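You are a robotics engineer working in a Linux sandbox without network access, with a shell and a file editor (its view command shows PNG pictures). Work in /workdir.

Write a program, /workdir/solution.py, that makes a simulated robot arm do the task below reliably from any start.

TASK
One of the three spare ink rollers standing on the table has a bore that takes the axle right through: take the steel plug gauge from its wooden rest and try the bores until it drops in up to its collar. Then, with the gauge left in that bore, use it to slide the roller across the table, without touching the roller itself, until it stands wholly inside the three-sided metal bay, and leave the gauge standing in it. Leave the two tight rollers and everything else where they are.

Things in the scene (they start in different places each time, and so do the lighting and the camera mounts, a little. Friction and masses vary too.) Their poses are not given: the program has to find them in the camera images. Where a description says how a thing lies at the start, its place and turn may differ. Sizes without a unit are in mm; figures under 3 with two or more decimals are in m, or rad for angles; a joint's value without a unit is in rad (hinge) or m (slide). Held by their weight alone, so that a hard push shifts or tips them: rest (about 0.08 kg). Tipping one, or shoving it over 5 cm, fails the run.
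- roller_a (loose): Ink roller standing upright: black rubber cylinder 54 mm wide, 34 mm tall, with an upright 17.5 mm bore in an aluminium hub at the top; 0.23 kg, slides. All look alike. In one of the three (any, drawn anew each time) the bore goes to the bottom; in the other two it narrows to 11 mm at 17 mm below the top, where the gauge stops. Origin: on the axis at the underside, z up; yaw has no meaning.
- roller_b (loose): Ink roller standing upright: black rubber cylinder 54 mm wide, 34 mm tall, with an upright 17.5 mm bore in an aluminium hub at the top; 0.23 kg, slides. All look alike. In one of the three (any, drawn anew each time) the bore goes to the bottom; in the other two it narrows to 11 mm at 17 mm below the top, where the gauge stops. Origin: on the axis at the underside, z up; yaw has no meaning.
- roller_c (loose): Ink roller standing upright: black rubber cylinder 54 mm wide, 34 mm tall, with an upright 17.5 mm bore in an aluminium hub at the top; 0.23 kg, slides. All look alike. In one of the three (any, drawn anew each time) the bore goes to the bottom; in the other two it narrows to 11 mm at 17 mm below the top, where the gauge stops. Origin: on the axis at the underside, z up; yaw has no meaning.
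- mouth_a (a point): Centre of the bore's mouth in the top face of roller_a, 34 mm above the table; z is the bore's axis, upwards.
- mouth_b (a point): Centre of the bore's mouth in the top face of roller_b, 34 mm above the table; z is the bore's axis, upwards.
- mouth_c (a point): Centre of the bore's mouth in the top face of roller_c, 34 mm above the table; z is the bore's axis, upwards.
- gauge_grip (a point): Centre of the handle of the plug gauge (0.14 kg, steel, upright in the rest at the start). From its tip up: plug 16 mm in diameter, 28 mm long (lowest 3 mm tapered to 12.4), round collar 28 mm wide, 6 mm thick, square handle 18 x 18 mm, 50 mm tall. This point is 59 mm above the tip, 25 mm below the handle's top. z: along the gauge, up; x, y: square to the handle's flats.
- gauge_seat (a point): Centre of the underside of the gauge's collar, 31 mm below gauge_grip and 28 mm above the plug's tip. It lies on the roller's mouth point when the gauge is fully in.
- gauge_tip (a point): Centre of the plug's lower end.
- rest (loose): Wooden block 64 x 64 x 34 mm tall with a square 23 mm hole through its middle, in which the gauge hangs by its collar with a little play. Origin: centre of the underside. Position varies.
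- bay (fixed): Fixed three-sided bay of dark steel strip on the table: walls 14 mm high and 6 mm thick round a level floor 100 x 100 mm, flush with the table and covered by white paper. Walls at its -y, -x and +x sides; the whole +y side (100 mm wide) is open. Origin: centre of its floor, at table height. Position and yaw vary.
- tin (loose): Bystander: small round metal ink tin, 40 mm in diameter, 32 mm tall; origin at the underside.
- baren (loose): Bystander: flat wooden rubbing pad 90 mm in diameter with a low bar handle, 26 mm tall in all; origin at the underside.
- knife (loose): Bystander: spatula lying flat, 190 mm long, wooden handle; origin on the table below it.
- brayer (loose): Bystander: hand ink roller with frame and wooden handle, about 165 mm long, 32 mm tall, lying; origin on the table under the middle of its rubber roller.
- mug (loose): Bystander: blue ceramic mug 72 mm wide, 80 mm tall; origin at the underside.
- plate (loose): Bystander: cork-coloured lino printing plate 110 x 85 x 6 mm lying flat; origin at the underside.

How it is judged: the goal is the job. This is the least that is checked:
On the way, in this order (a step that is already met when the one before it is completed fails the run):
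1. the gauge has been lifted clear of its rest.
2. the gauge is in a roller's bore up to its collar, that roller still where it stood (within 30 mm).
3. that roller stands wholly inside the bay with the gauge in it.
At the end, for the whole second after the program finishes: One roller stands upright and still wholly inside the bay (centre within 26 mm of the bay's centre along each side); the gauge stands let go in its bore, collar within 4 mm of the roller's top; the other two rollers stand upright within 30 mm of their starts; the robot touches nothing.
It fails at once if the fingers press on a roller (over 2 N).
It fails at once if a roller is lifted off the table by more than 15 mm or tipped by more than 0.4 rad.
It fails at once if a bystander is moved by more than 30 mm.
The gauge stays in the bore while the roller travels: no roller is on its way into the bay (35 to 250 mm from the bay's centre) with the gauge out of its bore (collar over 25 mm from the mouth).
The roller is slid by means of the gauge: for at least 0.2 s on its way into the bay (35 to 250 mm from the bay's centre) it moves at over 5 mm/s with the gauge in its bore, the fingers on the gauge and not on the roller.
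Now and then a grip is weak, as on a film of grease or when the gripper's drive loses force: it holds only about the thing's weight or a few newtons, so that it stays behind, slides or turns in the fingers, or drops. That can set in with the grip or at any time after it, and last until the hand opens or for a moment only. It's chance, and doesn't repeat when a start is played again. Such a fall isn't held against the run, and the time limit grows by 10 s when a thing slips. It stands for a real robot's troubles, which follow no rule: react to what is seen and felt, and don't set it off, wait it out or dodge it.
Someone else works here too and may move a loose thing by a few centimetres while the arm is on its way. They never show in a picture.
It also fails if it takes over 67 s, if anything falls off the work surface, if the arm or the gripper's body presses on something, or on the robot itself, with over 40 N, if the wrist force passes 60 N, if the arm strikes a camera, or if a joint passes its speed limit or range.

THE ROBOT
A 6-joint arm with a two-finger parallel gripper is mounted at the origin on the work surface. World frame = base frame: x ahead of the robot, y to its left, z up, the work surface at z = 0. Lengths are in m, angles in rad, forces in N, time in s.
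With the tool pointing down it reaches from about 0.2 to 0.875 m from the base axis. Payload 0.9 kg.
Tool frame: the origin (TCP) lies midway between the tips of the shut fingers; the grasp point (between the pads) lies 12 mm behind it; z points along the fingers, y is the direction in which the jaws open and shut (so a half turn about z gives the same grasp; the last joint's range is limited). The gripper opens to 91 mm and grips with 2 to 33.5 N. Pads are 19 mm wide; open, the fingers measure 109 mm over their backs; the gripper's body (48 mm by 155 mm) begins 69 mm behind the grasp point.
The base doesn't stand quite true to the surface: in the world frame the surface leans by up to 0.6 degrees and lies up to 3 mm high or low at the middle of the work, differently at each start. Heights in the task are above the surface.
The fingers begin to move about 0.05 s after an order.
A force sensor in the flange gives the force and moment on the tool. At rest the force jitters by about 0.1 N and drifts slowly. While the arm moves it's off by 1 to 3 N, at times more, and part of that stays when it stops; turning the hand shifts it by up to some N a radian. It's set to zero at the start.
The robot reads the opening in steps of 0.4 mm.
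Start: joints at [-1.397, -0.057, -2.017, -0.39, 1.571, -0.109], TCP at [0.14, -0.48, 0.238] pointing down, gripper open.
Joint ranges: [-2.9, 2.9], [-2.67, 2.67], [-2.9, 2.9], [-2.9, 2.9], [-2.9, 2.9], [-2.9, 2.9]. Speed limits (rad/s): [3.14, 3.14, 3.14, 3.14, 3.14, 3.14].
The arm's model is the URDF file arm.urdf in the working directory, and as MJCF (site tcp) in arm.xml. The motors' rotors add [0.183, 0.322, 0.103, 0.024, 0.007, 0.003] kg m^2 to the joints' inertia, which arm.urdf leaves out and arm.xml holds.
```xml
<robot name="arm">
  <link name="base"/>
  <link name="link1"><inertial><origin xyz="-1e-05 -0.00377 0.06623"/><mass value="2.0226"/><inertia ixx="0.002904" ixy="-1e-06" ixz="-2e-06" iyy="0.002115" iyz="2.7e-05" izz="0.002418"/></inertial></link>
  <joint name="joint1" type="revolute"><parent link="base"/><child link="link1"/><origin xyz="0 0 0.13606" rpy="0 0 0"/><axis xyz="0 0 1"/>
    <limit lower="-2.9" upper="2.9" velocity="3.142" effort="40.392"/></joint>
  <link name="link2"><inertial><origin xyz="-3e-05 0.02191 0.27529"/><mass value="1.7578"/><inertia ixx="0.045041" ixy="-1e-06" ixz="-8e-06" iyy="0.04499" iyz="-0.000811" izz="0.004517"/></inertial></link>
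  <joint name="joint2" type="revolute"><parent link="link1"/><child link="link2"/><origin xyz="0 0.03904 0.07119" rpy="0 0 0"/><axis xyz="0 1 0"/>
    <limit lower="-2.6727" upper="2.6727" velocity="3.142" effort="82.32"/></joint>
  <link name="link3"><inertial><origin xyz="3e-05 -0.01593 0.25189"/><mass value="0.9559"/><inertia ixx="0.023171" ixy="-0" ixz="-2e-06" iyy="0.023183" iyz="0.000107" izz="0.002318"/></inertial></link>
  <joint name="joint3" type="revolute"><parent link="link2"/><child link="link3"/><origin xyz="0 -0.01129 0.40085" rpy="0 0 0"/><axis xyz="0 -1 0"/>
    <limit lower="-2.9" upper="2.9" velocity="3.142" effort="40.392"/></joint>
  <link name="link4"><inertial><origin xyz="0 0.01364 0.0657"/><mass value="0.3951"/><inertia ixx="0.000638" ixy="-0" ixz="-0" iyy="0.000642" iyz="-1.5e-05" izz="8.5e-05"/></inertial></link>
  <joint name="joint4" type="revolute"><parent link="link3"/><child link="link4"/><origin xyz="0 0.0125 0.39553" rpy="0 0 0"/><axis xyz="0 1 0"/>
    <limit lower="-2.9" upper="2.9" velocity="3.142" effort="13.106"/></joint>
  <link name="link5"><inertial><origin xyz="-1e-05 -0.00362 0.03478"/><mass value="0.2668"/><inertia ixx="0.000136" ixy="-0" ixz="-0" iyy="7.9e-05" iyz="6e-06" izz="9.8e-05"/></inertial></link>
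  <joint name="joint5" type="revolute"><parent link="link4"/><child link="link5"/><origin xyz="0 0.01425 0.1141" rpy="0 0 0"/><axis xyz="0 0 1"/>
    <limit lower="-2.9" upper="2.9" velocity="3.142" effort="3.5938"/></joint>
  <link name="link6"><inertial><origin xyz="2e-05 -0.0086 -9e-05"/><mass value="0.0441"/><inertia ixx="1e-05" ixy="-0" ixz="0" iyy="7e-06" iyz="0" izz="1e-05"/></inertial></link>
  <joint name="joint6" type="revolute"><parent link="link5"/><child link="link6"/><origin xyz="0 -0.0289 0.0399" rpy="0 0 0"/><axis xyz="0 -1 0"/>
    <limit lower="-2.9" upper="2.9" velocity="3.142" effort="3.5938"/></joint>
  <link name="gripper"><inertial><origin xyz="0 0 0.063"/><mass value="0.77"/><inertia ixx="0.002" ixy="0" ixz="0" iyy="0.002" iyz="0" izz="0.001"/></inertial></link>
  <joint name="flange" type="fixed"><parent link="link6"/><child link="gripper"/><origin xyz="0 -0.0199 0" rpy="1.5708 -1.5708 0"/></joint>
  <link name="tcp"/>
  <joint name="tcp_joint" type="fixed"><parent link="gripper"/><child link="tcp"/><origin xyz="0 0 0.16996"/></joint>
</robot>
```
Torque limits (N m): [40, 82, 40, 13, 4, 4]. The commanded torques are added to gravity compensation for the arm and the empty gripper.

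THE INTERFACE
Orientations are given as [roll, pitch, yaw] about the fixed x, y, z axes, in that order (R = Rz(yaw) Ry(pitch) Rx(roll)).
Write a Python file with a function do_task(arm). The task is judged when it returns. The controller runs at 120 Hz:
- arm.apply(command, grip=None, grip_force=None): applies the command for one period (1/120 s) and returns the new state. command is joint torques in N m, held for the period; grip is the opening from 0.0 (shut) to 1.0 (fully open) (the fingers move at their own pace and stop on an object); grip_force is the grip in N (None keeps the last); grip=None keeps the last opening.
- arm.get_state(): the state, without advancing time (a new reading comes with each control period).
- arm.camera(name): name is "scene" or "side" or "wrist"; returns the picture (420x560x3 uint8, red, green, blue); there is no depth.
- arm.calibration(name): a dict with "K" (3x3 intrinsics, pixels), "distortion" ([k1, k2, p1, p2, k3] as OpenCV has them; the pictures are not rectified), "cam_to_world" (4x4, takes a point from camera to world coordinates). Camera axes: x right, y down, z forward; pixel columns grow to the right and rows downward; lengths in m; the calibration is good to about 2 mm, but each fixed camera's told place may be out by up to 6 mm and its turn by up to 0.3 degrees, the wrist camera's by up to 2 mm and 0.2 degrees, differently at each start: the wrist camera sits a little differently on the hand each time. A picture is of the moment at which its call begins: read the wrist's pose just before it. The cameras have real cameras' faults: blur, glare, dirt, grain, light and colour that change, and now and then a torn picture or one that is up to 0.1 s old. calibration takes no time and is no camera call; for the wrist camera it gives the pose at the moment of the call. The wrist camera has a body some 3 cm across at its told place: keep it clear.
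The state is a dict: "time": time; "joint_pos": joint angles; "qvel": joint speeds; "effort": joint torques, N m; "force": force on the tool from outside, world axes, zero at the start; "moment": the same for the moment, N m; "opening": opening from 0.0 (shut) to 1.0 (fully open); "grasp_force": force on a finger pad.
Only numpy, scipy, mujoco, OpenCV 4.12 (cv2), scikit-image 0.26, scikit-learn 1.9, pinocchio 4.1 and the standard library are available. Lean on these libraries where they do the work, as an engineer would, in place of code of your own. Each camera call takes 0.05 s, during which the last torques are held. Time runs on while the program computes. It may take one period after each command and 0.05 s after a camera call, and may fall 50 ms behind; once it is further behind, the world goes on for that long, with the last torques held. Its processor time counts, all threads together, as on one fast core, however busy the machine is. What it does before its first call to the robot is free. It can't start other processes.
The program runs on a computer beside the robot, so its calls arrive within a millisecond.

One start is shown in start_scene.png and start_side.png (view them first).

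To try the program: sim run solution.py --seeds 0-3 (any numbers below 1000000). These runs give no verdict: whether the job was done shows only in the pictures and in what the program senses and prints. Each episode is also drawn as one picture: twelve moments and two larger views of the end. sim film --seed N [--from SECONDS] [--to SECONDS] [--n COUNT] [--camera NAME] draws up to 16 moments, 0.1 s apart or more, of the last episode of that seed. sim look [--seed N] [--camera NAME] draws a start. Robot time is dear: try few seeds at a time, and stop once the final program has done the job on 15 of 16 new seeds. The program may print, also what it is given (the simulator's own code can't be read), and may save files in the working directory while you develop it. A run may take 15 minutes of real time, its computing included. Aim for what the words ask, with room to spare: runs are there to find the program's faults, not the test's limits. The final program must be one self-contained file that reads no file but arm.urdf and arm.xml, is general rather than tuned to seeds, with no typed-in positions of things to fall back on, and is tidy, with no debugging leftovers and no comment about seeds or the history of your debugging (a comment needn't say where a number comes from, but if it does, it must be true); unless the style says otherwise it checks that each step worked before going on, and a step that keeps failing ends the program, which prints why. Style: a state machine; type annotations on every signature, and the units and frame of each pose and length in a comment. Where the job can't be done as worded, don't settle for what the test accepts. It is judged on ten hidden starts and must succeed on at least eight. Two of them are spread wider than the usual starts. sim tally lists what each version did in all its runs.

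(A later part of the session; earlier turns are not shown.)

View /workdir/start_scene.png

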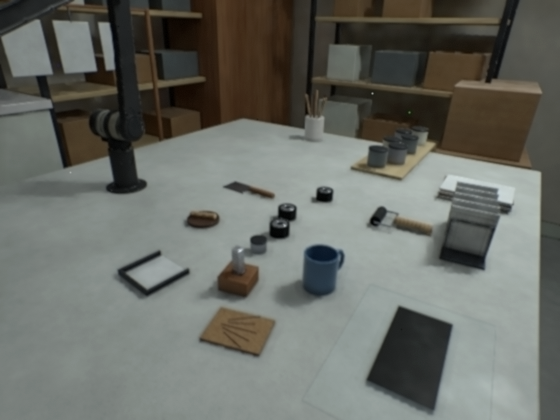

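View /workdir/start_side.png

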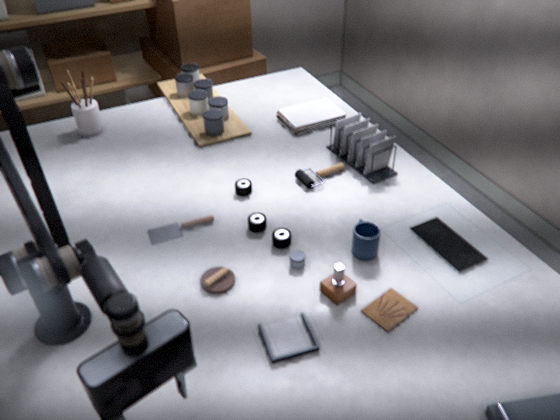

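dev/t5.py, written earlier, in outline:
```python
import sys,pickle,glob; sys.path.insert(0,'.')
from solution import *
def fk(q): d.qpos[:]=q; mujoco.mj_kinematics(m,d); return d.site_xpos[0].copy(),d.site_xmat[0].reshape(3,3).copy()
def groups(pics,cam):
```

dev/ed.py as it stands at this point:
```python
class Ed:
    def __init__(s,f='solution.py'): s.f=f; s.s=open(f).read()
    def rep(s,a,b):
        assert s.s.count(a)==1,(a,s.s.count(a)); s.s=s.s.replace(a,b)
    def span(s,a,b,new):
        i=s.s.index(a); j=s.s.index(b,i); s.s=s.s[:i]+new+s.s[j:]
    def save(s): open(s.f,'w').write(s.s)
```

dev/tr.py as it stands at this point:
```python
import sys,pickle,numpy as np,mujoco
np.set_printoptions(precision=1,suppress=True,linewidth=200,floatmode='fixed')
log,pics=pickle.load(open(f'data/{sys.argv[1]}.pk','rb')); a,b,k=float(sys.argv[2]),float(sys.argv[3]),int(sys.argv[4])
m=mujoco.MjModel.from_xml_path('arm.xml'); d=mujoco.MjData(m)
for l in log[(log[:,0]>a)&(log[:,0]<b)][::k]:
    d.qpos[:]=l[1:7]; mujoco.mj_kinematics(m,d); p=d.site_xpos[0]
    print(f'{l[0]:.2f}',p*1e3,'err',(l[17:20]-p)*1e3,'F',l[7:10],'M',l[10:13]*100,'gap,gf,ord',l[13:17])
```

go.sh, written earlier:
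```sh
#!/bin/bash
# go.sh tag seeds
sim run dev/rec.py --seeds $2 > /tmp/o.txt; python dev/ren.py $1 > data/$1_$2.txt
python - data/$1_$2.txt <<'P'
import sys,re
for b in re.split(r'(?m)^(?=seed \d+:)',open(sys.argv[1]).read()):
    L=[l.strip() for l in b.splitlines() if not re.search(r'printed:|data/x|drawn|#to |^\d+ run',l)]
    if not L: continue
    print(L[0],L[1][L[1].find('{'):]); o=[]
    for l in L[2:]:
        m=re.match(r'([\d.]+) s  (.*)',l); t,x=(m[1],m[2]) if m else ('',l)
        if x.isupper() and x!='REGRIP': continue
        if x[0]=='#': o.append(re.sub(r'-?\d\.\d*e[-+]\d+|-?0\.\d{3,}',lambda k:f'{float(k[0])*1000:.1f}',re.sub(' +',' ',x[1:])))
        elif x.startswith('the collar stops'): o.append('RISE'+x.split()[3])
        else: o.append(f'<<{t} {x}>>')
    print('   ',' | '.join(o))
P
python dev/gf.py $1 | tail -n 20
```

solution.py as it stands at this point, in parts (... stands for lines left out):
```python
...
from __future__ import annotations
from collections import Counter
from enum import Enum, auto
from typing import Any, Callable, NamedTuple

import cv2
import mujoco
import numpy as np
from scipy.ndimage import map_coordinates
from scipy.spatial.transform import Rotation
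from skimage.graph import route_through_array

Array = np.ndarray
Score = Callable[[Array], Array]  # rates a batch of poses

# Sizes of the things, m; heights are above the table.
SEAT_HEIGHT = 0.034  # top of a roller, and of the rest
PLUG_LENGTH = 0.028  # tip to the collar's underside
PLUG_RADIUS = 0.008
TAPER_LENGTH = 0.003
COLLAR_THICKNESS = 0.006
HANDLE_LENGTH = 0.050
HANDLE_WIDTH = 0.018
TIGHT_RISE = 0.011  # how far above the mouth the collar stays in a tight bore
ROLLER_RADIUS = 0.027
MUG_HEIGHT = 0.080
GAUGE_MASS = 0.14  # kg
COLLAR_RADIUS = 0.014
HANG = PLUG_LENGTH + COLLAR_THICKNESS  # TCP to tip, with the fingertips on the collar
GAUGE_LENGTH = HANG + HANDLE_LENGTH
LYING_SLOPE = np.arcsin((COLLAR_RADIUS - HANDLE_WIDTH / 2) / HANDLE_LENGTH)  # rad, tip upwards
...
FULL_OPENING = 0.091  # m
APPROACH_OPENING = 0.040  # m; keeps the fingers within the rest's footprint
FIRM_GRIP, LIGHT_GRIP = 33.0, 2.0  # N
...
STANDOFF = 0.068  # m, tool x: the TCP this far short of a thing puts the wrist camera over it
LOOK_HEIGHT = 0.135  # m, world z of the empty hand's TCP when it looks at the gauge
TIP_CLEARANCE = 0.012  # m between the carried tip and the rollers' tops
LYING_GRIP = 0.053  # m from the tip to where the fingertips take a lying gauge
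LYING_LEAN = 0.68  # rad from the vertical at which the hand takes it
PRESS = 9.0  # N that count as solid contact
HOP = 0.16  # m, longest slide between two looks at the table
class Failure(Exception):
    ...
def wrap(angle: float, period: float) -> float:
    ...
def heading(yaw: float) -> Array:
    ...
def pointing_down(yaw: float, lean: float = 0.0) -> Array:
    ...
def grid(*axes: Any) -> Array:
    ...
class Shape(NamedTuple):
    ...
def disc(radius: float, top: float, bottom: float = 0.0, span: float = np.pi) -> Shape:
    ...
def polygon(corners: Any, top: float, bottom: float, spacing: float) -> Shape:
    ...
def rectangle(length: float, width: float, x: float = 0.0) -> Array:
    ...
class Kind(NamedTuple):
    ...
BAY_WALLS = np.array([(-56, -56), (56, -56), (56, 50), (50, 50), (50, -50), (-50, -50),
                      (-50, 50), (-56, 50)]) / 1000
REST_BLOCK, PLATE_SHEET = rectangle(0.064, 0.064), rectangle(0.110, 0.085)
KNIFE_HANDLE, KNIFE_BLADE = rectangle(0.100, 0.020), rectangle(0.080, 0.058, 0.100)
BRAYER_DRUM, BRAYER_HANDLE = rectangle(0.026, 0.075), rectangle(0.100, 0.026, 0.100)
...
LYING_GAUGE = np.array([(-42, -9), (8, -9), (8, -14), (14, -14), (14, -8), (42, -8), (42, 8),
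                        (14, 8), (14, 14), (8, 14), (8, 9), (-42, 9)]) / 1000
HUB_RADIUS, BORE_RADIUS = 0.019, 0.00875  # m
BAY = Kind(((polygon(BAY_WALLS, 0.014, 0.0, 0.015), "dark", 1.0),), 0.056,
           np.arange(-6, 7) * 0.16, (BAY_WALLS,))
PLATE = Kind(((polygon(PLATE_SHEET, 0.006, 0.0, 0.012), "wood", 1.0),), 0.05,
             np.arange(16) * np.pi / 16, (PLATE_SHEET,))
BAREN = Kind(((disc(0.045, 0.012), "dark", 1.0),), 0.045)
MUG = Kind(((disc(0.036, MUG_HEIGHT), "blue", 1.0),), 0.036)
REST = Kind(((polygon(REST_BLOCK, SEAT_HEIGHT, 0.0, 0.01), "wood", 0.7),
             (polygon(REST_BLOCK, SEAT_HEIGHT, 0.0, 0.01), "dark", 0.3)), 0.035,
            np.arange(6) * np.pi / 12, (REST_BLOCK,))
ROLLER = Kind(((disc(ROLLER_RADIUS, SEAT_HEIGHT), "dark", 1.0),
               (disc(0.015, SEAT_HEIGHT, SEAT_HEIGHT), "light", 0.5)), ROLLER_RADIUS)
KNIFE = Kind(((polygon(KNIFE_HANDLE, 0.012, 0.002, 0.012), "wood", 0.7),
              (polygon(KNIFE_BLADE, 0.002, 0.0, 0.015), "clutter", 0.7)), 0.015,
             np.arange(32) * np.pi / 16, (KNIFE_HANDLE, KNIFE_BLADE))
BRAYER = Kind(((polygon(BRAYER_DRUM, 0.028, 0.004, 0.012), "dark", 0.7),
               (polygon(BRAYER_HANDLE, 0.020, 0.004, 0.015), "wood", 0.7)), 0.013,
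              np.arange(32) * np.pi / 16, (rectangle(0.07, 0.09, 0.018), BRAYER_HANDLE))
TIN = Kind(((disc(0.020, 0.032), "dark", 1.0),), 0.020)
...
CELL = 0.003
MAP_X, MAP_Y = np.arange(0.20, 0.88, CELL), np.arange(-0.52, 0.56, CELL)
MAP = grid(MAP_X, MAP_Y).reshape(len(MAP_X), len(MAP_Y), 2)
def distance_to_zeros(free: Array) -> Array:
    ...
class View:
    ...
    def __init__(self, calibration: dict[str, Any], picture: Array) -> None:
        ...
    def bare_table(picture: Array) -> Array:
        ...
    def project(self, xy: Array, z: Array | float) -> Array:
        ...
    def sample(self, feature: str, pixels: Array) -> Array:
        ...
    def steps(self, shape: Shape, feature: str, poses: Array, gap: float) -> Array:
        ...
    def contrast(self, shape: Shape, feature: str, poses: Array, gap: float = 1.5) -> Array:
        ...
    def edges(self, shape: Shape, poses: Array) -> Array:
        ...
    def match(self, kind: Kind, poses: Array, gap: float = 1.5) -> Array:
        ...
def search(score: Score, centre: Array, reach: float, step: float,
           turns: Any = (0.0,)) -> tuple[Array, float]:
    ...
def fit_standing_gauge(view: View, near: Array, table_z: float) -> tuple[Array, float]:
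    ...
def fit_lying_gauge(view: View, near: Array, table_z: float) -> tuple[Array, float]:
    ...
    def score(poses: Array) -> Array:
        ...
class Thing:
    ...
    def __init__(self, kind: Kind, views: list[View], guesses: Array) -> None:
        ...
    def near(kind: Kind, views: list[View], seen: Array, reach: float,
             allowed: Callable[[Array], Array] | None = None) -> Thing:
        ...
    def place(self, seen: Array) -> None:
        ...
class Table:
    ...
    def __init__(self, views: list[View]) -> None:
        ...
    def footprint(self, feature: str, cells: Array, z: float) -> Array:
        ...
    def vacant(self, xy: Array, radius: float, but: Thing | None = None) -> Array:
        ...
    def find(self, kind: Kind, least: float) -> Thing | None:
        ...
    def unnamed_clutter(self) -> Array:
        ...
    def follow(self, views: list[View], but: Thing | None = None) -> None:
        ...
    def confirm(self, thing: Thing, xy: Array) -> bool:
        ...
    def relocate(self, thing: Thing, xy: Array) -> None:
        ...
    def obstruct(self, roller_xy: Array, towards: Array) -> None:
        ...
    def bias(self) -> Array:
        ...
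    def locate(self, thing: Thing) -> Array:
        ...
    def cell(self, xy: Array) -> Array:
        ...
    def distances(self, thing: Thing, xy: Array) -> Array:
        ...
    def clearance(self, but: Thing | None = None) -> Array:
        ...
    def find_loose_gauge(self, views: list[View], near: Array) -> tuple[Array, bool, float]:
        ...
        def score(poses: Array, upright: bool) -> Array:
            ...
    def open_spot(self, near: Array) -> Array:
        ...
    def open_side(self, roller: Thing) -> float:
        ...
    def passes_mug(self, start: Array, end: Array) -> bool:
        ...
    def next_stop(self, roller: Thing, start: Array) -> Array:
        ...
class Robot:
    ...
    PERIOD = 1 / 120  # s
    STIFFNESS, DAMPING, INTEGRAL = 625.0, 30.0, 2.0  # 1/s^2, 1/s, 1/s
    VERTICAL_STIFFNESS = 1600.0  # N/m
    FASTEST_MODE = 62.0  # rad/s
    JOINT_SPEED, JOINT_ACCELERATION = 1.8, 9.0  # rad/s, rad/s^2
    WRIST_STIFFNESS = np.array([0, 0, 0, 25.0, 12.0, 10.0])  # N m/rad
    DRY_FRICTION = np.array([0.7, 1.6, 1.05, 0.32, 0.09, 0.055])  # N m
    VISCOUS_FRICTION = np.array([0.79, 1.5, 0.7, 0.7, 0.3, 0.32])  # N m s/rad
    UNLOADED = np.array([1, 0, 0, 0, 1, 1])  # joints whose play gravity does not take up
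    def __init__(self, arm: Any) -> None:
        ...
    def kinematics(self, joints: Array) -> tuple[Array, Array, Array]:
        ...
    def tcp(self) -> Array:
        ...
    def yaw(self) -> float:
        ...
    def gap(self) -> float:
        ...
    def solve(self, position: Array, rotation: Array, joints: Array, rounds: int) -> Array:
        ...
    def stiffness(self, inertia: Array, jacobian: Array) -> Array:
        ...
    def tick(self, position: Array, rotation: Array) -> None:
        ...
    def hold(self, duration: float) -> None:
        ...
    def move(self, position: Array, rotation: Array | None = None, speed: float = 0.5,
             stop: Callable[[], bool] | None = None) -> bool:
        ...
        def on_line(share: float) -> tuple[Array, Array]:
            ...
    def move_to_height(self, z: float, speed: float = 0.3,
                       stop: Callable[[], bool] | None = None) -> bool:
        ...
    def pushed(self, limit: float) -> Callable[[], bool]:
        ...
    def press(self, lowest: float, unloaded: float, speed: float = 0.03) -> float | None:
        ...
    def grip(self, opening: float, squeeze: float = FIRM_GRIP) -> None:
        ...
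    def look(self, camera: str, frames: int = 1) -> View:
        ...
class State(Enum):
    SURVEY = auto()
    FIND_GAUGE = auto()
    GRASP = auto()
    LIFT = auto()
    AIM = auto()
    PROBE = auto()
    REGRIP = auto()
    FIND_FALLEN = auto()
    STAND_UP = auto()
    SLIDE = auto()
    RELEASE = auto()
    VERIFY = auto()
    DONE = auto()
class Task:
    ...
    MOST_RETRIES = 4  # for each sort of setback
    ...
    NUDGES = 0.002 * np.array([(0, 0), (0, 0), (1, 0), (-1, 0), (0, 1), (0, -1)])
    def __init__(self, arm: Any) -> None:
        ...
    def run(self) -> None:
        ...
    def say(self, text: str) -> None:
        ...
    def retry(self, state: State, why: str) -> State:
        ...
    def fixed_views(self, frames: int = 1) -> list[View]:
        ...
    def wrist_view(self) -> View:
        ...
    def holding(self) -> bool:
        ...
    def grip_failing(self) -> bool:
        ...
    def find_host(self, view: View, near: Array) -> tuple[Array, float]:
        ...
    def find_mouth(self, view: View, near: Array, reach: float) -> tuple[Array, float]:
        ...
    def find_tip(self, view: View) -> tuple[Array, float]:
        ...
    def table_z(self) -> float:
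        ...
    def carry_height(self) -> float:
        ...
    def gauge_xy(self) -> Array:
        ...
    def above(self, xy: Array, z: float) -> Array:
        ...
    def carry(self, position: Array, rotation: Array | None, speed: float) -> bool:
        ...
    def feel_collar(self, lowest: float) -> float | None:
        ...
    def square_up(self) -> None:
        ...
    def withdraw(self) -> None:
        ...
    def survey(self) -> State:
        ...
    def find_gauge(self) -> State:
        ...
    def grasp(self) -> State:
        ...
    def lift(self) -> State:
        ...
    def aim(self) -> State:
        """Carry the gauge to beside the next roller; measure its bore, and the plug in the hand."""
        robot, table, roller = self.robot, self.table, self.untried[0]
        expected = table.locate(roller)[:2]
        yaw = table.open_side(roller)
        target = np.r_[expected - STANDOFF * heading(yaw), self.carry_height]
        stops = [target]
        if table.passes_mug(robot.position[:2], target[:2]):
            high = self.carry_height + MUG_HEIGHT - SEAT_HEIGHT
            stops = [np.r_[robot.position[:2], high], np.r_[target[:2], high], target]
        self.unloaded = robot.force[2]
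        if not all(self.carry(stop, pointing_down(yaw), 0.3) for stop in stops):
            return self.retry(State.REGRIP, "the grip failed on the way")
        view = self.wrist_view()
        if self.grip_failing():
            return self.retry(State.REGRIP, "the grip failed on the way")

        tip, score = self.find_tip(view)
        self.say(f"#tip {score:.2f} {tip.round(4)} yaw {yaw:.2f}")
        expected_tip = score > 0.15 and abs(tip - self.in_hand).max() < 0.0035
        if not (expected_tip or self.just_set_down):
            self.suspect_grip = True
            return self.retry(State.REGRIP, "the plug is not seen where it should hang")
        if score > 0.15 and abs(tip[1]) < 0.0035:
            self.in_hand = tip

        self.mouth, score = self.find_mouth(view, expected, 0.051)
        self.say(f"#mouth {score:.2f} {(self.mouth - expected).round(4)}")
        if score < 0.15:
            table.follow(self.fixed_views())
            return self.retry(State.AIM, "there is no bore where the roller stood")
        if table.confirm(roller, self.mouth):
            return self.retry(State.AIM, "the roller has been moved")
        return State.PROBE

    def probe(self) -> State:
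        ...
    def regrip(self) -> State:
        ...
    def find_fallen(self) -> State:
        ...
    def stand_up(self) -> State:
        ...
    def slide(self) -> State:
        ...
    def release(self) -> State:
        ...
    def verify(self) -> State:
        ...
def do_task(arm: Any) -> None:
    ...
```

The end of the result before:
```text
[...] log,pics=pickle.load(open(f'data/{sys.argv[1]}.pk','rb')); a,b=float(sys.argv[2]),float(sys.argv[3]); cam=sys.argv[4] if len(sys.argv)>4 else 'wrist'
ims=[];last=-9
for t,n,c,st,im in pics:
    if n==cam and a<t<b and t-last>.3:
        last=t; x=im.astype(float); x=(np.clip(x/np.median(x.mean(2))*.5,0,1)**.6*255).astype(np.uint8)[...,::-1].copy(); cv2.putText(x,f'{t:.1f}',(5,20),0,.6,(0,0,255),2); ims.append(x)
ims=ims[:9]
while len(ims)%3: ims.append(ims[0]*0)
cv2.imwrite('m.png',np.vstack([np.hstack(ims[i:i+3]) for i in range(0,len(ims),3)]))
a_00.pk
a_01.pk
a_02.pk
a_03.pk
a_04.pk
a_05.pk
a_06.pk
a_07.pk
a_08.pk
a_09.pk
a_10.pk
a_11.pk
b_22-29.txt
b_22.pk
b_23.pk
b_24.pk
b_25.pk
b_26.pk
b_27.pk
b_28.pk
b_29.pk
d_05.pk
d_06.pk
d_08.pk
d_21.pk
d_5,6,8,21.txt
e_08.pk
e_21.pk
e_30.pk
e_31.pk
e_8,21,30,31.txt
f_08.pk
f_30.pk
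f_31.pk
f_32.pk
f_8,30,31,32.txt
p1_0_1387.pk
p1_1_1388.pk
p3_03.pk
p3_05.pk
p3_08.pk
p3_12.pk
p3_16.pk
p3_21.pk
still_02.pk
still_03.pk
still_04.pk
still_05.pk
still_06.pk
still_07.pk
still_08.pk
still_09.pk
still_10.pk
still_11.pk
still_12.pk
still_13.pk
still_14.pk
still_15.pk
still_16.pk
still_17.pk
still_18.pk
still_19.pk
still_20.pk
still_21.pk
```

```bash
cd /workdir && awk '/def find_tip/{p=1} /def grasp\(/{p=0} p' solution.py
```

```bash
cd /workdir && rm dev/hook.py; cat > dev/t10.py <<'E'
import sys; sys.path.insert(0,'dev')
from t5 import *
# collect view-A frames with gauge held
out=[]
for f in sorted(glob.glob('data/[abdef]_*.pk')):
    log,pics=pickle.load(open(f,'rb'))
    W=groups(pics,'wrist'); prev=None
    for g in W:
        st=g[len(g)//2][3]; gap=st['opening']*91
        if not 16<gap<27: prev=None; continue
        p,R=fk(st['joint_pos'])
        isB = prev is not None and abs(np.linalg.norm((p-prev)[:2])-.068)<.02 and g[0][0]-pt<2
        prev=None if isB else p; pt=g[0][0]
        if isB: continue
        out.append((f[5:-3],g[0][0],g[len(g)//2][2],np.median([q[4] for q in g],0).astype(np.uint8),p,R))
pickle.dump(out,open('data/tips.pkl','wb')); print(len(out))
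ims=[]
for n,t,c,im,p,R in out:
    v=View(c,im); end=p+R[:,2]*(HANG-TAPER_LENGTH); yaw=np.arctan2(R[1,0],R[0,0])
    rim=disc(PLUG_RADIUS,end[2],end[2],1.1)
    o=grid(np.arange(-.012,.012,.0005),np.arange(-.005,.0051,.0005))
    P=np.c_[end[:2]+o@R[:2,:2].T,np.full(len(o),yaw)]
    s=v.contrast(rim,'shade',P,2.0).reshape(48,-1); pr=s.max(1)
    pk=[i for i in range(48) if pr[i]==pr[max(0,i-3):i+4].max() and pr[i]>.1]
    print(n,f'{t:.1f}',[(round(-12+i*.5,1),round(-5+s[i].argmax()*.5,1),round(float(pr[i]),2)) for i in pk])
E
python dev/t10.py | sed 's/np.float64//g'
```

```text
    def find_tip(self, view: View) -> tuple[Array, float]:
        """Where the held plug's end seems to be (m, tool x and y), and its score."""
        at, rotation, _ = self.robot.kinematics(self.robot.state["joint_pos"])
        end = at + rotation[:, 2] * (HANG - TAPER_LENGTH)
        rim = disc(PLUG_RADIUS, end[2], end[2], 1.1)
        pose, score = search(lambda poses: view.contrast(rim, "shade", poses, 2.0),
                             np.r_[end[:2], self.robot.yaw], 0.008, 0.0005)
        return rotation[:2, :2].T @ (pose[:2] - end[:2]), score

    # ------------------------------------------------------------------------------ handling

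    @property
    def table_z(self) -> float:
        """Height of the table nearby, m, world."""
        return self.seat - COLLAR_THICKNESS - SEAT_HEIGHT

    @property
    def carry_height(self) -> float:
        """TCP height (m, world) at which the held gauge clears the rollers and the rest."""
        return self.seat + PLUG_LENGTH + TIP_CLEARANCE

    @property
    def gauge_xy(self) -> Array:
        """Where the held gauge is, m, world."""
        return self.robot.position[:2] + self.robot.rotation[:2, :2] @ self.in_hand

    def above(self, xy: Array, z: float) -> Array:
        """The TCP position that puts the held gauge over xy with the TCP at z (all m, world)."""
        return np.r_[xy - self.robot.rotation[:2, :2] @ self.in_hand, z]

    def carry(self, position: Array, rotation: Array | None, speed: float) -> bool:
        """Robot.move with the gauge in the hand; stops if the grip fails or something is met."""
        blocked = self.robot.pushed(12.0)
        return self.robot.move(position, rotation, speed,
                               lambda: self.grip_failing() or blocked()) and not self.grip_failing()

    def feel_collar(self, lowest: float) -> float | None:
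        """Slide a light grip down the handle onto the collar, then grip firmly.

        Returns the collar's height, or None if it is not met above lowest (both m, world).
        """
        robot = self.robot
        robot.squeeze = LIGHT_GRIP
        robot.hold(0.1)
        height = robot.press(lowest, self.unloaded)
        robot.squeeze = FIRM_GRIP
        if height is not None:
            robot.move_to_height(height + 0.0005)
        robot.hold(0.1)
        return height if self.holding() else None

    def square_up(self) -> None:
        """Turn the hand until the pads lie on the handle's flats; the gap tells the skew."""
        robot, sense = self.robot, 1.0
        for _ in range(3):
            gap = robot.gap
            if not self.holding() or gap < HANDLE_WIDTH + 0.001:
                return
            skew = np.arcsin(min(1.0, gap / (HANDLE_WIDTH * np.sqrt(2)))) - np.pi / 4
            robot.grip(0.029)
            robot.move(robot.position, pointing_down(robot.yaw + sense * skew))
            robot.grip(0.0)
            sense *= 1.0 if robot.gap < gap else -1.0

    def withdraw(self) -> None:
        """Open the hand and rise above the standing gauge."""
        self.robot.payload = 0.0
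        self.robot.grip(APPROACH_OPENING)
        self.robot.move_to_height(LOOK_HEIGHT)

    # -------------------------------------------------------------------------------- states

    def survey(self) -> State:
        """Find everything with the fixed cameras while the arm is out of their way."""
        self.robot.opening = APPROACH_OPENING
        table = Table(self.fixed_views(3))
        if table.bay is None or table.rest is None or None in table.rollers:
            return self.retry(State.SURVEY, "the bay, the rest or a roller is not to be seen")
        self.table, self.host = table, table.rest
        self.untried = sorted(table.rollers,
                              key=lambda roller: np.linalg.norm((roller.pose - table.rest.pose)[:2]))
        self.gauge = table.rest.pose.copy()
        return State.FIND_GAUGE

    def find_gauge(self) -> State:
        """Measure the standing gauge from straight above."""
        robot, table = self.robot, self.table
        expected = self.gauge if self.host is None else table.locate(self.host)
        yaw = wrap(self.gauge[2], np.pi / 2)
        robot.move(np.r_[expected[:2] - STANDOFF * heading(yaw), LOOK_HEIGHT],
                   pointing_down(yaw), 0.6)
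        view = self.wrist_view()
        host, score = self.find_host(view, expected)
        self.say(f"#host {score:.2f} {(host - expected).round(4)}")
        if self.host is None:
            self.gauge = host
            return State.GRASP if score > 0.3 else self.retry(State.FIND_FALLEN, "the gauge is gone")
        if score < 0.15:
            table.follow(self.fixed_views())
            return self.retry(State.FIND_GAUGE, "the gauge is not where it stood")
        if table.confirm(self.host, host[:2]):
            return self.retry(State.FIND_GAUGE, "the gauge has been moved")
        if self.host is table.rest:  # there it has play, and may be turned any way
            top = self.seat + HANDLE_LENGTH
            handle = polygon(rectangle(HANDLE_WIDTH, HANDLE_WIDTH), top, top, 0.003)
            self.gauge, score = search(lambda poses: view.contrast(handle, "steel", poses, 2.5),
                                       host, 0.008, 0.001, np.arange(-8, 8) * 0.1)
            self.say(f"#handle {score:.2f} {(self.gauge - host).round(4)}")
        else:
            self.gauge = np.r_[host[:2], yaw]
        return State.GRASP
```

```text
63
a_00 7.6 [(-7.5, (1.5), 0.22), (0.0, (1.5), 0.24)]
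a_01 7.8 [(-7.5, (-5.0), 0.24), (-2.0, (0.0), 0.56)]
a_01 11.4 [(-5.0, (-0.5), 0.56)]
a_02 7.2 [(-10.0, (-5.0), 0.17), (-1.5, (1.5), 0.25)]
a_03 7.8 [(-12.0, (-5.0), 0.14), (2.0, (1.0), 0.31)]
a_03 11.6 [(-11.5, (-5.0), 0.21), (-7.0, (5.0), 0.12), (0.0, (1.0), 0.34)]
a_04 7.4 []
a_04 9.0 [(2.5, (5.0), 0.16)]
a_04 10.5 [(2.5, (5.0), 0.16), (7.0, (2.5), 0.13)]
a_04 12.1 [(3.0, (5.0), 0.15), (7.0, (2.5), 0.11), (11.0, (1.0), 0.11)]
a_04 13.6 [(2.5, (5.0), 0.16), (7.0, (2.5), 0.11)]
a_05 7.3 [(-7.5, (-3.5), 0.29), (-1.5, (1.5), 0.55)]
a_05 11.1 [(-7.0, (-3.5), 0.26), (-1.5, (2.0), 0.58)]
a_05 14.9 [(-7.0, (-3.0), 0.25), (-2.5, (1.5), 0.56)]
a_06 7.1 [(-8.0, (-5.0), 0.16), (1.0, (2.0), 0.16)]
a_06 11.0 [(-9.0, (-5.0), 0.18), (-1.0, (1.5), 0.21)]
a_06 14.8 [(-8.5, (-4.0), 0.19), (-1.0, (2.0), 0.26)]
a_07 7.3 [(-9.0, (5.0), 0.2), (-0.5, (0.5), 0.32)]
a_07 11.1 [(-8.5, (5.0), 0.16), (-0.5, (0.5), 0.31)]
a_07 14.8 [(-9.5, (5.0), 0.17), (-0.5, (0.5), 0.31)]
a_08 6.9 [(-7.5, (-1.0), 0.25), (-0.5, (0.5), 0.28)]
a_08 10.7 [(-8.0, (-5.0), 0.25), (-0.5, (0.5), 0.27)]
a_08 14.4 [(-8.0, (-1.5), 0.26), (-0.5, (0.5), 0.27)]
a_09 7.0 [(-9.0, (1.5), 0.26), (-1.0, (2.0), 0.27)]
a_09 10.9 [(-7.5, (-2.0), 0.26), (-1.5, (2.0), 0.28)]
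a_09 14.7 [(-8.0, (-2.5), 0.26), (-2.0, (2.0), 0.29)]
a_10 7.1 [(-8.0, (-0.5), 0.27), (-1.0, (0.0), 0.27)]
a_10 10.9 [(-8.0, (-0.5), 0.27), (-1.0, (0.0), 0.28)]
a_11 7.9 [(-8.0, (-5.0), 0.21), (0.5, (2.0), 0.26)]
b_22 8.7 [(-11.0, (-5.0), 0.23), (-7.5, (5.0), 0.23), (-1.5, (1.5), 0.56)]
b_22 13.5 [(-10.5, (-5.0), 0.26), (-7.5, (5.0), 0.22), (-2.0, (1.5), 0.55)]
b_23 12.9 [(-9.0, (-5.0), 0.13), (-1.0, (1.5), 0.23)]
b_24 8.9 [(-7.5, (5.0), 0.15), (-4.0, (-4.0), 0.11), (1.0, (-0.5), 0.22)]
b_24 13.5 [(-6.5, (-5.0), 0.23), (0.5, (-0.5), 0.26)]
b_25 8.5 [(-11.5, (5.0), 0.17), (-8.0, (-5.0), 0.15), (-1.0, (0.0), 0.3)]
b_25 13.2 [(-12.0, (5.0), 0.15), (-7.0, (-5.0), 0.13), (-1.0, (0.0), 0.3)]
b_26 8.5 [(-5.5, (-2.5), 0.14), (-0.5, (1.0), 0.18)]
b_26 13.1 [(-6.0, (-3.5), 0.16), (-0.5, (0.5), 0.21)]
b_26 17.3 [(-6.5, (-4.0), 0.17), (-1.0, (0.5), 0.26)]
b_27 8.4 [(-9.0, (-5.0), 0.16), (0.5, (2.5), 0.23)]
b_28 8.8 [(-7.5, (-5.0), 0.13), (0.0, (0.5), 0.25)]
b_28 13.2 [(-7.5, (-5.0), 0.11), (0.0, (0.5), 0.24)]
b_28 17.6 [(-7.5, (-5.0), 0.11), (0.0, (0.5), 0.23)]
b_29 8.7 [(-0.5, (1.5), 0.23)]
b_29 12.8 [(-11.0, (-5.0), 0.12), (-6.0, (4.5), 0.11), (-1.0, (1.5), 0.22)]
d_06 8.3 [(-6.5, (-3.0), 0.16), (-2.5, (1.0), 0.15), (0.0, (2.5), 0.16)]
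e_21 25.5 [(-9.0, (-3.0), 0.22), (-3.5, (1.5), 0.56)]
e_21 30.0 [(-9.0, (-3.0), 0.23), (-4.0, (1.5), 0.57)]
f_08 25.8 [(-8.5, (-1.0), 0.27), (-1.0, (0.5), 0.28)]
f_08 30.0 [(-8.5, (-1.5), 0.25), (-1.0, (0.5), 0.27)]
f_08 34.4 [(-8.5, (-0.5), 0.27), (-1.5, (0.5), 0.27)]
f_08 37.7 [(-9.0, (-1.0), 0.28), (-1.5, (0.5), 0.27)]
f_08 41.3 [(-9.0, (-0.5), 0.28), (-1.5, (0.5), 0.27)]
f_08 44.9 [(-9.0, (-0.5), 0.29), (-1.5, (0.5), 0.27)]
f_08 48.6 [(-9.0, (-0.5), 0.29), (-1.5, (0.5), 0.27)]
f_08 52.3 [(-9.0, (-0.5), 0.29), (-1.5, (0.5), 0.27)]
f_30 28.0 [(-8.0, (-5.0), 0.18), (0.5, (1.0), 0.25)]
f_30 32.3 [(-9.0, (-5.0), 0.14), (-4.5, (-2.5), 0.15), (0.5, (1.0), 0.24)]
f_30 36.4 [(-9.5, (-5.0), 0.15), (-4.0, (-1.5), 0.13), (0.0, (1.0), 0.22)]
f_31 36.7 [(-7.5, (-3.5), 0.27), (-1.0, (2.5), 0.55)]
f_31 41.0 [(-8.0, (-3.5), 0.3), (-1.0, (3.0), 0.54)]
f_31 45.5 [(-8.0, (-3.5), 0.29), (-1.5, (3.0), 0.56)]
f_32 28.9 [(-7.0, (2.5), 0.34), (-0.5, (1.0), 0.39)]
```

```bash
cd /workdir && cat > /tmp/e.py <<'E'
import sys; sys.path.insert(0,'dev')
from ed import Ed
e=Ed()
e.span('''        pose, score = search(lambda poses: view.contrast(rim, "shade", poses, 2.0),''','''    # ------------------------------------------------------------------------------ handling''','''        offsets = np.arange(-40, 41) * 0.00025, np.arange(-16, 17) * 0.00025  # m, tool x and y
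        places = end[:2] + grid(*offsets) @ rotation[:2, :2].T
        scores = view.contrast(rim, "shade", np.c_[places, np.full(len(places), self.robot.yaw)], 2.0)
        scores = scores.reshape(len(offsets[0]), -1)
        # The collar's edge looks much the same, but lies behind the plug's: take the foremost.
        peaks, _ = find_peaks(scores.max(1), height=0.65 * scores.max(), distance=14)
        if len(peaks) == 0:
            return np.zeros(2), 0.0
        row = scores[peaks[-1]]
        return np.array([offsets[0][peaks[-1]], offsets[1][row.argmax()]]), float(row.max())

''')
e.rep('from scipy.spatial.transform','from scipy.signal import find_peaks\nfrom scipy.spatial.transform')
e.save()
E
python /tmp/e.py; cat > dev/t11.py <<'E'
import sys; sys.path.insert(0,'dev')
from t5 import *
import types,time
for n,t,c,im,p,R in pickle.load(open('data/tips.pkl','rb')):
    rb=types.SimpleNamespace(kinematics=lambda q:(p,R,None),state={'joint_pos':0},yaw=np.arctan2(R[1,0],R[0,0]))
    v=View(c,im);t0=time.time()
    tip,s=Task.find_tip(types.SimpleNamespace(robot=rb),v)
    print(n,f'{t:.1f}',tip*1e3,f'{s:.2f} {time.time()-t0:.3f}',end=' | ')
E
python dev/t11.py; echo; python dev/tr.py f_31 14.3 14.5 1
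```

```text
a_00 7.6 [0.  1.8] 0.24 0.017 | a_01 7.8 [-2.3 -0.2] 0.56 0.014 | a_01 11.4 [-5.  -0.2] 0.56 0.014 | a_02 7.2 [-1.5  1.8] 0.25 0.013 | a_03 7.8 [2. 1.] 0.31 0.015 | a_03 11.6 [0.  1.2] 0.34 0.014 | a_04 7.4 [4.8 4. ] 0.09 0.013 | a_04 9.0 [3. 4.] 0.15 0.015 | a_04 10.5 [7.  2.8] 0.13 0.013 | a_04 12.1 [7.  2.8] 0.12 0.016 | a_04 13.6 [7.  2.8] 0.11 0.016 | a_05 7.3 [-1.5  1.5] 0.55 0.014 | a_05 11.1 [-1.5  1.8] 0.58 0.014 | a_05 14.9 [-2.3  1.8] 0.56 0.014 | a_06 7.1 [0.8 1.8] 0.16 0.013 | a_06 11.0 [-1.   1.8] 0.21 0.013 | a_06 14.8 [-1.2  1.8] 0.26 0.013 | a_07 7.3 [-0.5  0.8] 0.32 0.015 | a_07 11.1 [-0.5  0.8] 0.31 0.014 | a_07 14.8 [-0.5  0.8] 0.31 0.013 | a_08 6.9 [-0.5  0.5] 0.28 0.014 | a_08 10.7 [-0.5  0.5] 0.27 0.014 | a_08 14.4 [-0.5  0.5] 0.27 0.013 | a_09 7.0 [-1.2  2. ] 0.27 0.013 | a_09 10.9 [-1.8  2. ] 0.28 0.013 | a_09 14.7 [-2.  2.] 0.29 0.014 | a_10 7.1 [-1.  0.] 0.27 0.014 | a_10 10.9 [-1.2  0. ] 0.28 0.014 | a_11 7.9 [0.2 2. ] 0.26 0.014 | b_22 8.7 [-1.5  1.5] 0.56 0.014 | b_22 13.5 [-2.   1.5] 0.55 0.014 | b_23 12.9 [-1.   1.5] 0.23 0.014 | b_24 8.9 [ 0.8 -0.2] 0.22 0.013 | b_24 13.5 [ 0.5 -0.2] 0.26 0.014 | b_25 8.5 [-1.  -0.2] 0.30 0.015 | b_25 13.2 [-1.  -0.2] 0.30 0.014 | b_26 8.5 [-0.2  0.8] 0.18 0.014 | b_26 13.1 [-0.5  0.8] 0.22 0.014 | b_26 17.3 [-0.8  0.8] 0.27 0.014 | b_27 8.4 [0.5 2.5] 0.23 0.015 | b_28 8.8 [0.  0.2] 0.25 0.014 | b_28 13.2 [0.  0.2] 0.24 0.014 | b_28 17.6 [0.2 0.2] 0.23 0.014 | b_29 8.7 [-0.5  1.5] 0.23 0.014 | b_29 12.8 [-1.   1.2] 0.22 0.014 | d_06 8.3 [0.2 2.3] 0.16 0.014 | e_21 25.5 [-3.5  1.2] 0.56 0.014 | e_21 30.0 [-4.2  1.2] 0.57 0.014 | f_08 25.8 [-1.   0.5] 0.28 0.013 | f_08 30.0 [-1.   0.5] 0.27 0.013 | f_08 34.4 [-1.2  0.5] 0.27 0.013 | f_08 37.7 [-1.2  0.5] 0.27 0.013 | f_08 41.3 [-1.5  0.5] 0.27 0.014 | f_08 44.9 [-1.5  0.5] 0.27 0.014 | f_08 48.6 [-1.5  0.5] 0.27 0.014 | f_08 52.3 [-1.5  0.5] 0.27 0.014 | f_30 28.0 [0.5 1. ] 0.25 0.014 | f_30 32.3 [0.2 1. ] 0.24 0.015 | f_30 36.4 [0.2 1.2] 0.23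 0.014 | f_31 36.7 [-1.   2.8] 0.55 0.015 | f_31 41.0 [-1.   2.8] 0.55 0.015 | f_31 45.5 [-1.2  2.8] 0.57 0.015 | f_32 28.9 [-0.5  0.8] 0.39 0.015 | 
14.31 [513.8  -7.4   6.5] err [0.8 0.0 0.7] F [-3.2  0.2 -3.0] M [-17.5  58.4   2.7] gap,gf,ord [17.9 32.4  0.0 33.0]
14.32 [513.9  -7.4   6.7] err [0.8 0.0 0.7] F [-3.0 -0.8 -3.0] M [-18.9  60.0   1.1] gap,gf,ord [17.9 32.4  0.0 33.0]
14.32 [513.9  -7.4   6.9] err [0.7 0.1 0.7] F [-3.0 -0.8 -3.3] M [-20.3  59.3   0.8] gap,gf,ord [17.9 32.4  0.0 33.0]
14.33 [514.0  -7.5   7.2] err [0.6 0.1 0.6] F [-3.0 -0.3 -3.0] M [-18.6  60.1   1.6] gap,gf,ord [17.9 32.4  0.0 33.0]
14.34 [514.1  -7.5   7.6] err [0.6 0.1 0.5] F [-2.9  0.1 -3.2] M [-20.0  59.5   2.3] gap,gf,ord [17.9 32.4  0.0 33.0]
14.35 [514.2  -7.5   8.0] err [0.5 0.2 0.3] F [-3.0  0.1 -2.9] M [-20.4  59.5  -0.1] gap,gf,ord [17.9 32.4  0.0 33.0]
14.36 [514.3  -7.6   8.5] err [0.4 0.2 0.2] F [-4.3 -2.4 -2.2] M [-18.2  63.7   2.9] gap,gf,ord [17.9 32.9  0.0 33.0]
14.37 [514.3  -7.6   9.1] err [0.3 0.2 0.0] F [-2.8  0.3 -2.0] M [-10.2  49.2   6.7] gap,gf,ord [17.9 24.7  0.0 33.0]
14.38 [514.4  -7.6   9.7] err [ 0.3  0.3 -0.1] F [-3.7 -0.2 -2.1] M [-19.3  50.6  -0.7] gap,gf,ord [17.9 20.1  0.0 33.0]
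14.38 [514.4  -7.6  10.3] err [ 0.2  0.3 -0.3] F [-3.1 -0.3 -2.9] M [-16.4  49.9   0.7] gap,gf,ord [17.9 17.4  0.0 33.0]
14.39 [514.4  -7.6  10.9] err [ 0.2  0.3 -0.3] F [-3.1 -0.1 -2.2] M [-15.3  46.7   1.0] gap,gf,ord [17.9 15.7  0.0 33.0]
14.40 [514.4  -7.7  11.3] err [ 0.2  0.3 -0.2] F [-3.0 -0.5 -3.3] M [-24.0  53.7  -4.0] gap,gf,ord [17.9 33.0  0.0 33.0]
14.41 [514.3  -7.7  11.7] err [ 0.3  0.4 -0.1] F [-3.2 -0.3 -2.2] M [-18.1  48.2   0.3] gap,gf,ord [17.9 33.0  0.0 33.0]
14.42 [514.3  -7.7  12.0] err [0.4 0.3 0.1] F [-3.0 -0.6 -2.9] M [-18.4  53.0   0.1] gap,gf,ord [17.9 33.0  0.0 33.0]
14.43 [514.2  -7.7  12.3] err [0.4 0.3 0.2] F [-3.3 -0.6 -2.5] M [-19.7  51.5   0.9] gap,gf,ord [17.9 33.0  0.0 33.0]
14.43 [514.1  -7.6  12.5] err [0.5 0.3 0.3] F [-3.4 -0.5 -2.4] M [-15.2  52.5   3.3] gap,gf,ord [17.9 33.0  0.0 33.0]
14.44 [514.1  -7.6  12.7] err [0.5 0.2 0.4] F [-3.5 -0.1 -2.3] M [-17.7  51.4   0.4] gap,gf,ord [17.9 33.0  0.0 33.0]
14.45 [514.1  -7.6  12.9] err [0.6 0.2 0.5] F [-3.3 -0.3 -2.1] M [-18.7  50.9  -0.1] gap,gf,ord [17.9 33.0  0.0 33.0]
14.46 [514.1  -7.5  13.0] err [0.6 0.1 0.5] F [-4.1  0.3 -2.3] M [-11.8  53.6   6.2] gap,gf,ord [17.9 33.0  0.0 33.0]
14.47 [514.1  -7.5  13.0] err [0.5 0.1 0.5] F [-3.1 -0.1 -1.4] M [-13.2  46.8   2.1] gap,gf,ord [17.9 33.0  0.0 33.0]
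14.47 [514.2  -7.5  13.0] err [0.5 0.2 0.6] F [-3.1 -0.1 -1.9] M [-13.9  45.0   2.5] gap,gf,ord [17.9 33.0  0.0 33.0]
14.48 [514.1  -7.6  12.9] err [0.5 0.2 0.7] F [-3.4 -0.1 -4.1] M [-18.7  59.5   1.8] gap,gf,ord [17.9 33.0  0.0 33.0]
14.49 [514.1  -7.7  12.9] err [0.5 0.3 0.7] F [-3.4 -0.9 -4.3] M [-25.6  63.5  -2.9] gap,gf,ord [17.9 33.0  0.0 33.0]
```

```bash
cd /workdir && sed -i 's/expected_tip = score > 0.15 and/expected_tip = score > 0.12 and/; s/if score > 0.15 and abs(tip\[1\]) < 0.0035:/if score > 0.12 and abs(tip[1]) < 0.004:/' solution.py && cat > dev/hook_move.py <<'E'
rng=np.random.default_rng(); st={'n':0,'weak':None,'slid':False,'aimed':False}
sv=t.survey; aim=t.aim; sl=t.slide; ap=r.apply
def sv2():
    s=sv()
    for th in [t.table.rest]+t.untried[:2]:
        a=rng.uniform(0,6.28); d=rng.uniform(.025,.04); th.place(th.seen+[d*np.cos(a),d*np.sin(a),0]); print('shift',round(d*np.cos(a),3),round(d*np.sin(a),3))
    return s
t.survey=sv2
def aim2():
    if not st['aimed']: st['aimed']=True; st['weak']=t.robot.state['time']+rng.uniform(.3,.8); print('weak at',round(st['weak'],2))
    return aim()
def sl2():
    if not st['slid']: st['slid']=True; st['weak']=t.robot.state['time']+rng.uniform(1.2,1.8); print('weak at',round(st['weak'],2))
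    return sl()
t.aim=aim2; t.slide=sl2
def apply(tau,g=None,f=None):
    if st['weak'] and t.robot.state['time']>st['weak']:
        if g>.1: st['weak']=None
        else: f=2.0
    return ap(tau,g,f)
r.apply=apply
E
cp dev/hook_move.py dev/hook.py; dev/go.sh g 8,33,34,35; rm dev/hook.py
```

```text
seed 8: ran (42.36 s, 1.23 s of it while the program computed) {'wrist_N': 12.18, 'joint_speed': 0.54}
    << shift -0.027 -0.02>> | << shift -0.012 -0.038>> | << shift -0.007 0.025>> | host 0.42 [24.7 27.5 48.0 ] | <<3.0 the gauge has been moved>> | host 0.49 [-0.2 0. 32.0 ] | handle 0.42 [-0.2 -0.5 49.6] | over 0.31 [ 0.9 0.3 -46.4] | seat 39.5 gap 17.9 | << weak at 8.13>> | <<8.2 the grip failed on the way>> | <<8.2 REGRIP>> | regrip 33.7 seat 39.5 | tip 0.26 [-1.2 0.2] yaw -0.60 | mouth 0.53 [3.9 52.3] | <<12.3 the roller has been moved>> | tip 0.26 [-1.5 -0.2] yaw -0.30 | mouth 0.54 [0.2 0.1] | hover 0.31 [ 0.7 -0.1] | RISE11 | tip 0.27 [-1.2 0.8] yaw 0.00 | mouth 0.55 [ 2.5 -8.8] | hover 0.32 [ 0.6 -0.1] | RISE11 | tip 0.28 [-1.2 0.8] yaw -0.30 | mouth 0.53 [-6.1 19.7] | <<21.7 the roller has been moved>> | tip 0.27 [-1.5 0. ] yaw 0.00 | mouth 0.53 [0.1 0.2] | hover 0.30 [ 0.6 -0.1] | RISE0 | << weak at 26.59>> | moved 27.0 [ 8.0 -15.0 0. ] 244.8 522.2 524.6 | moved 27.0 [ 8.0 -24.0 0. ] 195.8 463.1 462.4 | <<27.0 the grip is weak>> | <<27.0 REGRIP>> | regrip 39.5 seat 39.5 | bore -0.14 | final 0.41 [-0.1 -6.0 214.4] | <<41.1 done: the roller stands in the bay with the gauge in it>>
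seed 33: ran (39.05 s, 1.26 s of it while the program computed) {'wrist_N': 11.04, 'joint_speed': 0.57}
    << shift -0.009 0.034>> | << shift -0.025 -0.004>> | << shift 0.004 0.028>> | host 0.44 [ 14.0 -33.9 0. ] | <<3.5 the gauge has been moved>> | host 0.54 [ 0.7 -0.9 0. ] | handle 0.57 [-0.3 0.9 196.8] | over 0.45 [ 2.1 0.1 -177.6] | seat 38.7 gap 17.9 | << weak at 8.46>> | <<8.6 the grip failed on the way>> | <<8.6 REGRIP>> | regrip 33.0 seat 38.7 | tip 0.36 [-2.0 1.0] yaw 0.00 | mouth 0.52 [28.9 7.6] | <<13.3 the roller has been moved>> | tip 0.37 [-2.3 0.8] yaw 0.00 | mouth 0.57 [0.1 0.2] | hover 0.35 [1.2 0.4] | RISE11 | tip 0.39 [-2.5 1.0 ] yaw 0.00 | mouth 0.53 [-0.4 -21.9] | <<18.1 the roller has been moved>> | tip 0.38 [-2.3 1.5] yaw 0.00 | mouth 0.56 [ 0. -0.4] | hover 0.37 [1.3 0.6] | RISE-0 | << weak at 22.6>> | <<23.0 the grip failed in the slide>> | <<23.0 REGRIP>> | regrip 38.4 seat 38.4 | <<27.2 the grip is weak>> | <<27.2 REGRIP>> | regrip 39.3 seat 39.4 | bore -0.16 | final 0.42 [-6.4 -0.2 -8.3] | <<37.8 done: the roller stands in the bay with the gauge in it>>
seed 34: ran (42.05 s, 1.41 s of it while the program computed) {'wrist_N': 8.52, 'joint_speed': 0.52}
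    << shift 0.007 -0.03>> | << shift -0.008 0.026>> | << shift 0.033 0.001>> | host 0.45 [-7.4 31.6 0. ] | <<3.5 the gauge has been moved>> | host 0.42 [0.5 0.3 0. ] | handle 0.43 [ 0.1 -0.8 87.2] | over 0.32 [ 0.8 0.6 -55.2] | seat 36.6 gap 17.9 | << weak at 8.81>> | <<8.9 the grip failed on the way>> | <<8.9 REGRIP>> | regrip 31.1 seat 36.6 | tip 0.25 [-1.5 0.5] yaw 0.00 | mouth 0.53 [ 6.8 -21.2] | <<12.7 the roller has been moved>> | tip 0.26 [-1.5 0.8] yaw 0.00 | mouth 0.52 [ 0. -0.5] | hover 0.32 [0.6 0.4] | RISE11 | tip 0.31 [-1.8 0.8] yaw 0.00 | mouth 0.51 [-33.2 4.7] | <<17.6 the roller has been moved>> | tip 0.23 [-1.5 0.8] yaw 0.00 | mouth 0.53 [-0.1 0. ] | hover 0.33 [ 0.5 -0.1] | RISE11 | tip 0.24 [-1.5 0.8] yaw 0.00 | mouth 0.53 [-0.6 6.8] | hover 0.34 [0.6 0. ] | RISE1 | << weak at 26.7>> | <<26.8 the grip failed in the slide>> | <<26.8 REGRIP>> | regrip 37.7 seat 37.6 | bore -0.12 | final 0.44 [-1.1 0.5 117.1] | <<40.8 done: the roller stands in the bay with the gauge in it>>
seed 35: ran (31.86 s, 1.12 s of it while the program computed) {'wrist_N': 8.7, 'joint_speed': 0.57}
    << shift -0.011 -0.035>> | << shift 0.036 -0.001>> | << shift -0.012 -0.037>> | host 0.31 [14.8 39.2 32.0 ] | <<3.1 the gauge has been moved>> | host 0.42 [-0.5 -0.3 19.2] | handle 0.35 [-0.2 -0.4 124.0 ] | over 0.23 [ 1.4 0.9 -130.4] | seat 39.4 gap 17.9 | << weak at 8.18>> | <<8.3 the grip failed on the way>> | <<8.3 REGRIP>> | regrip 34.0 seat 39.4 | <<10.4 the grip is weak>> | <<10.4 REGRIP>> | regrip 34.1 seat 39.4 | tip 0.32 [0.2 2.3] yaw 0.00 | mouth 0.50 [-32.5 9.1] | <<13.7 the roller has been moved>> | tip 0.28 [0.2 1.8] yaw 0.00 | mouth 0.48 [-0.1 0.4] | hover 0.34 [ 0.6 -0.1] | RISE1 | << weak at 18.33>> | moved 27.0 [13.0 36.0 0. ] 35.6 474.8 511.7 | <<18.6 the grip failed in the slide>> | <<18.6 REGRIP>> | regrip 40.3 seat 40.2 | bore -0.11 | final 0.40 [-3.3 -2.0 195.8] | <<30.6 done: the roller stands in the bay with the gauge in it>>
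g_08 6.73:36N/17.9
g_33 7.04:37N/17.9 26.91:19N/17.9 27.31:30N/17.9
g_34 7.24:38N/17.9
g_35 6.75:37N/17.9 10.34:9N/17.9 12.04:35N/17.9
```

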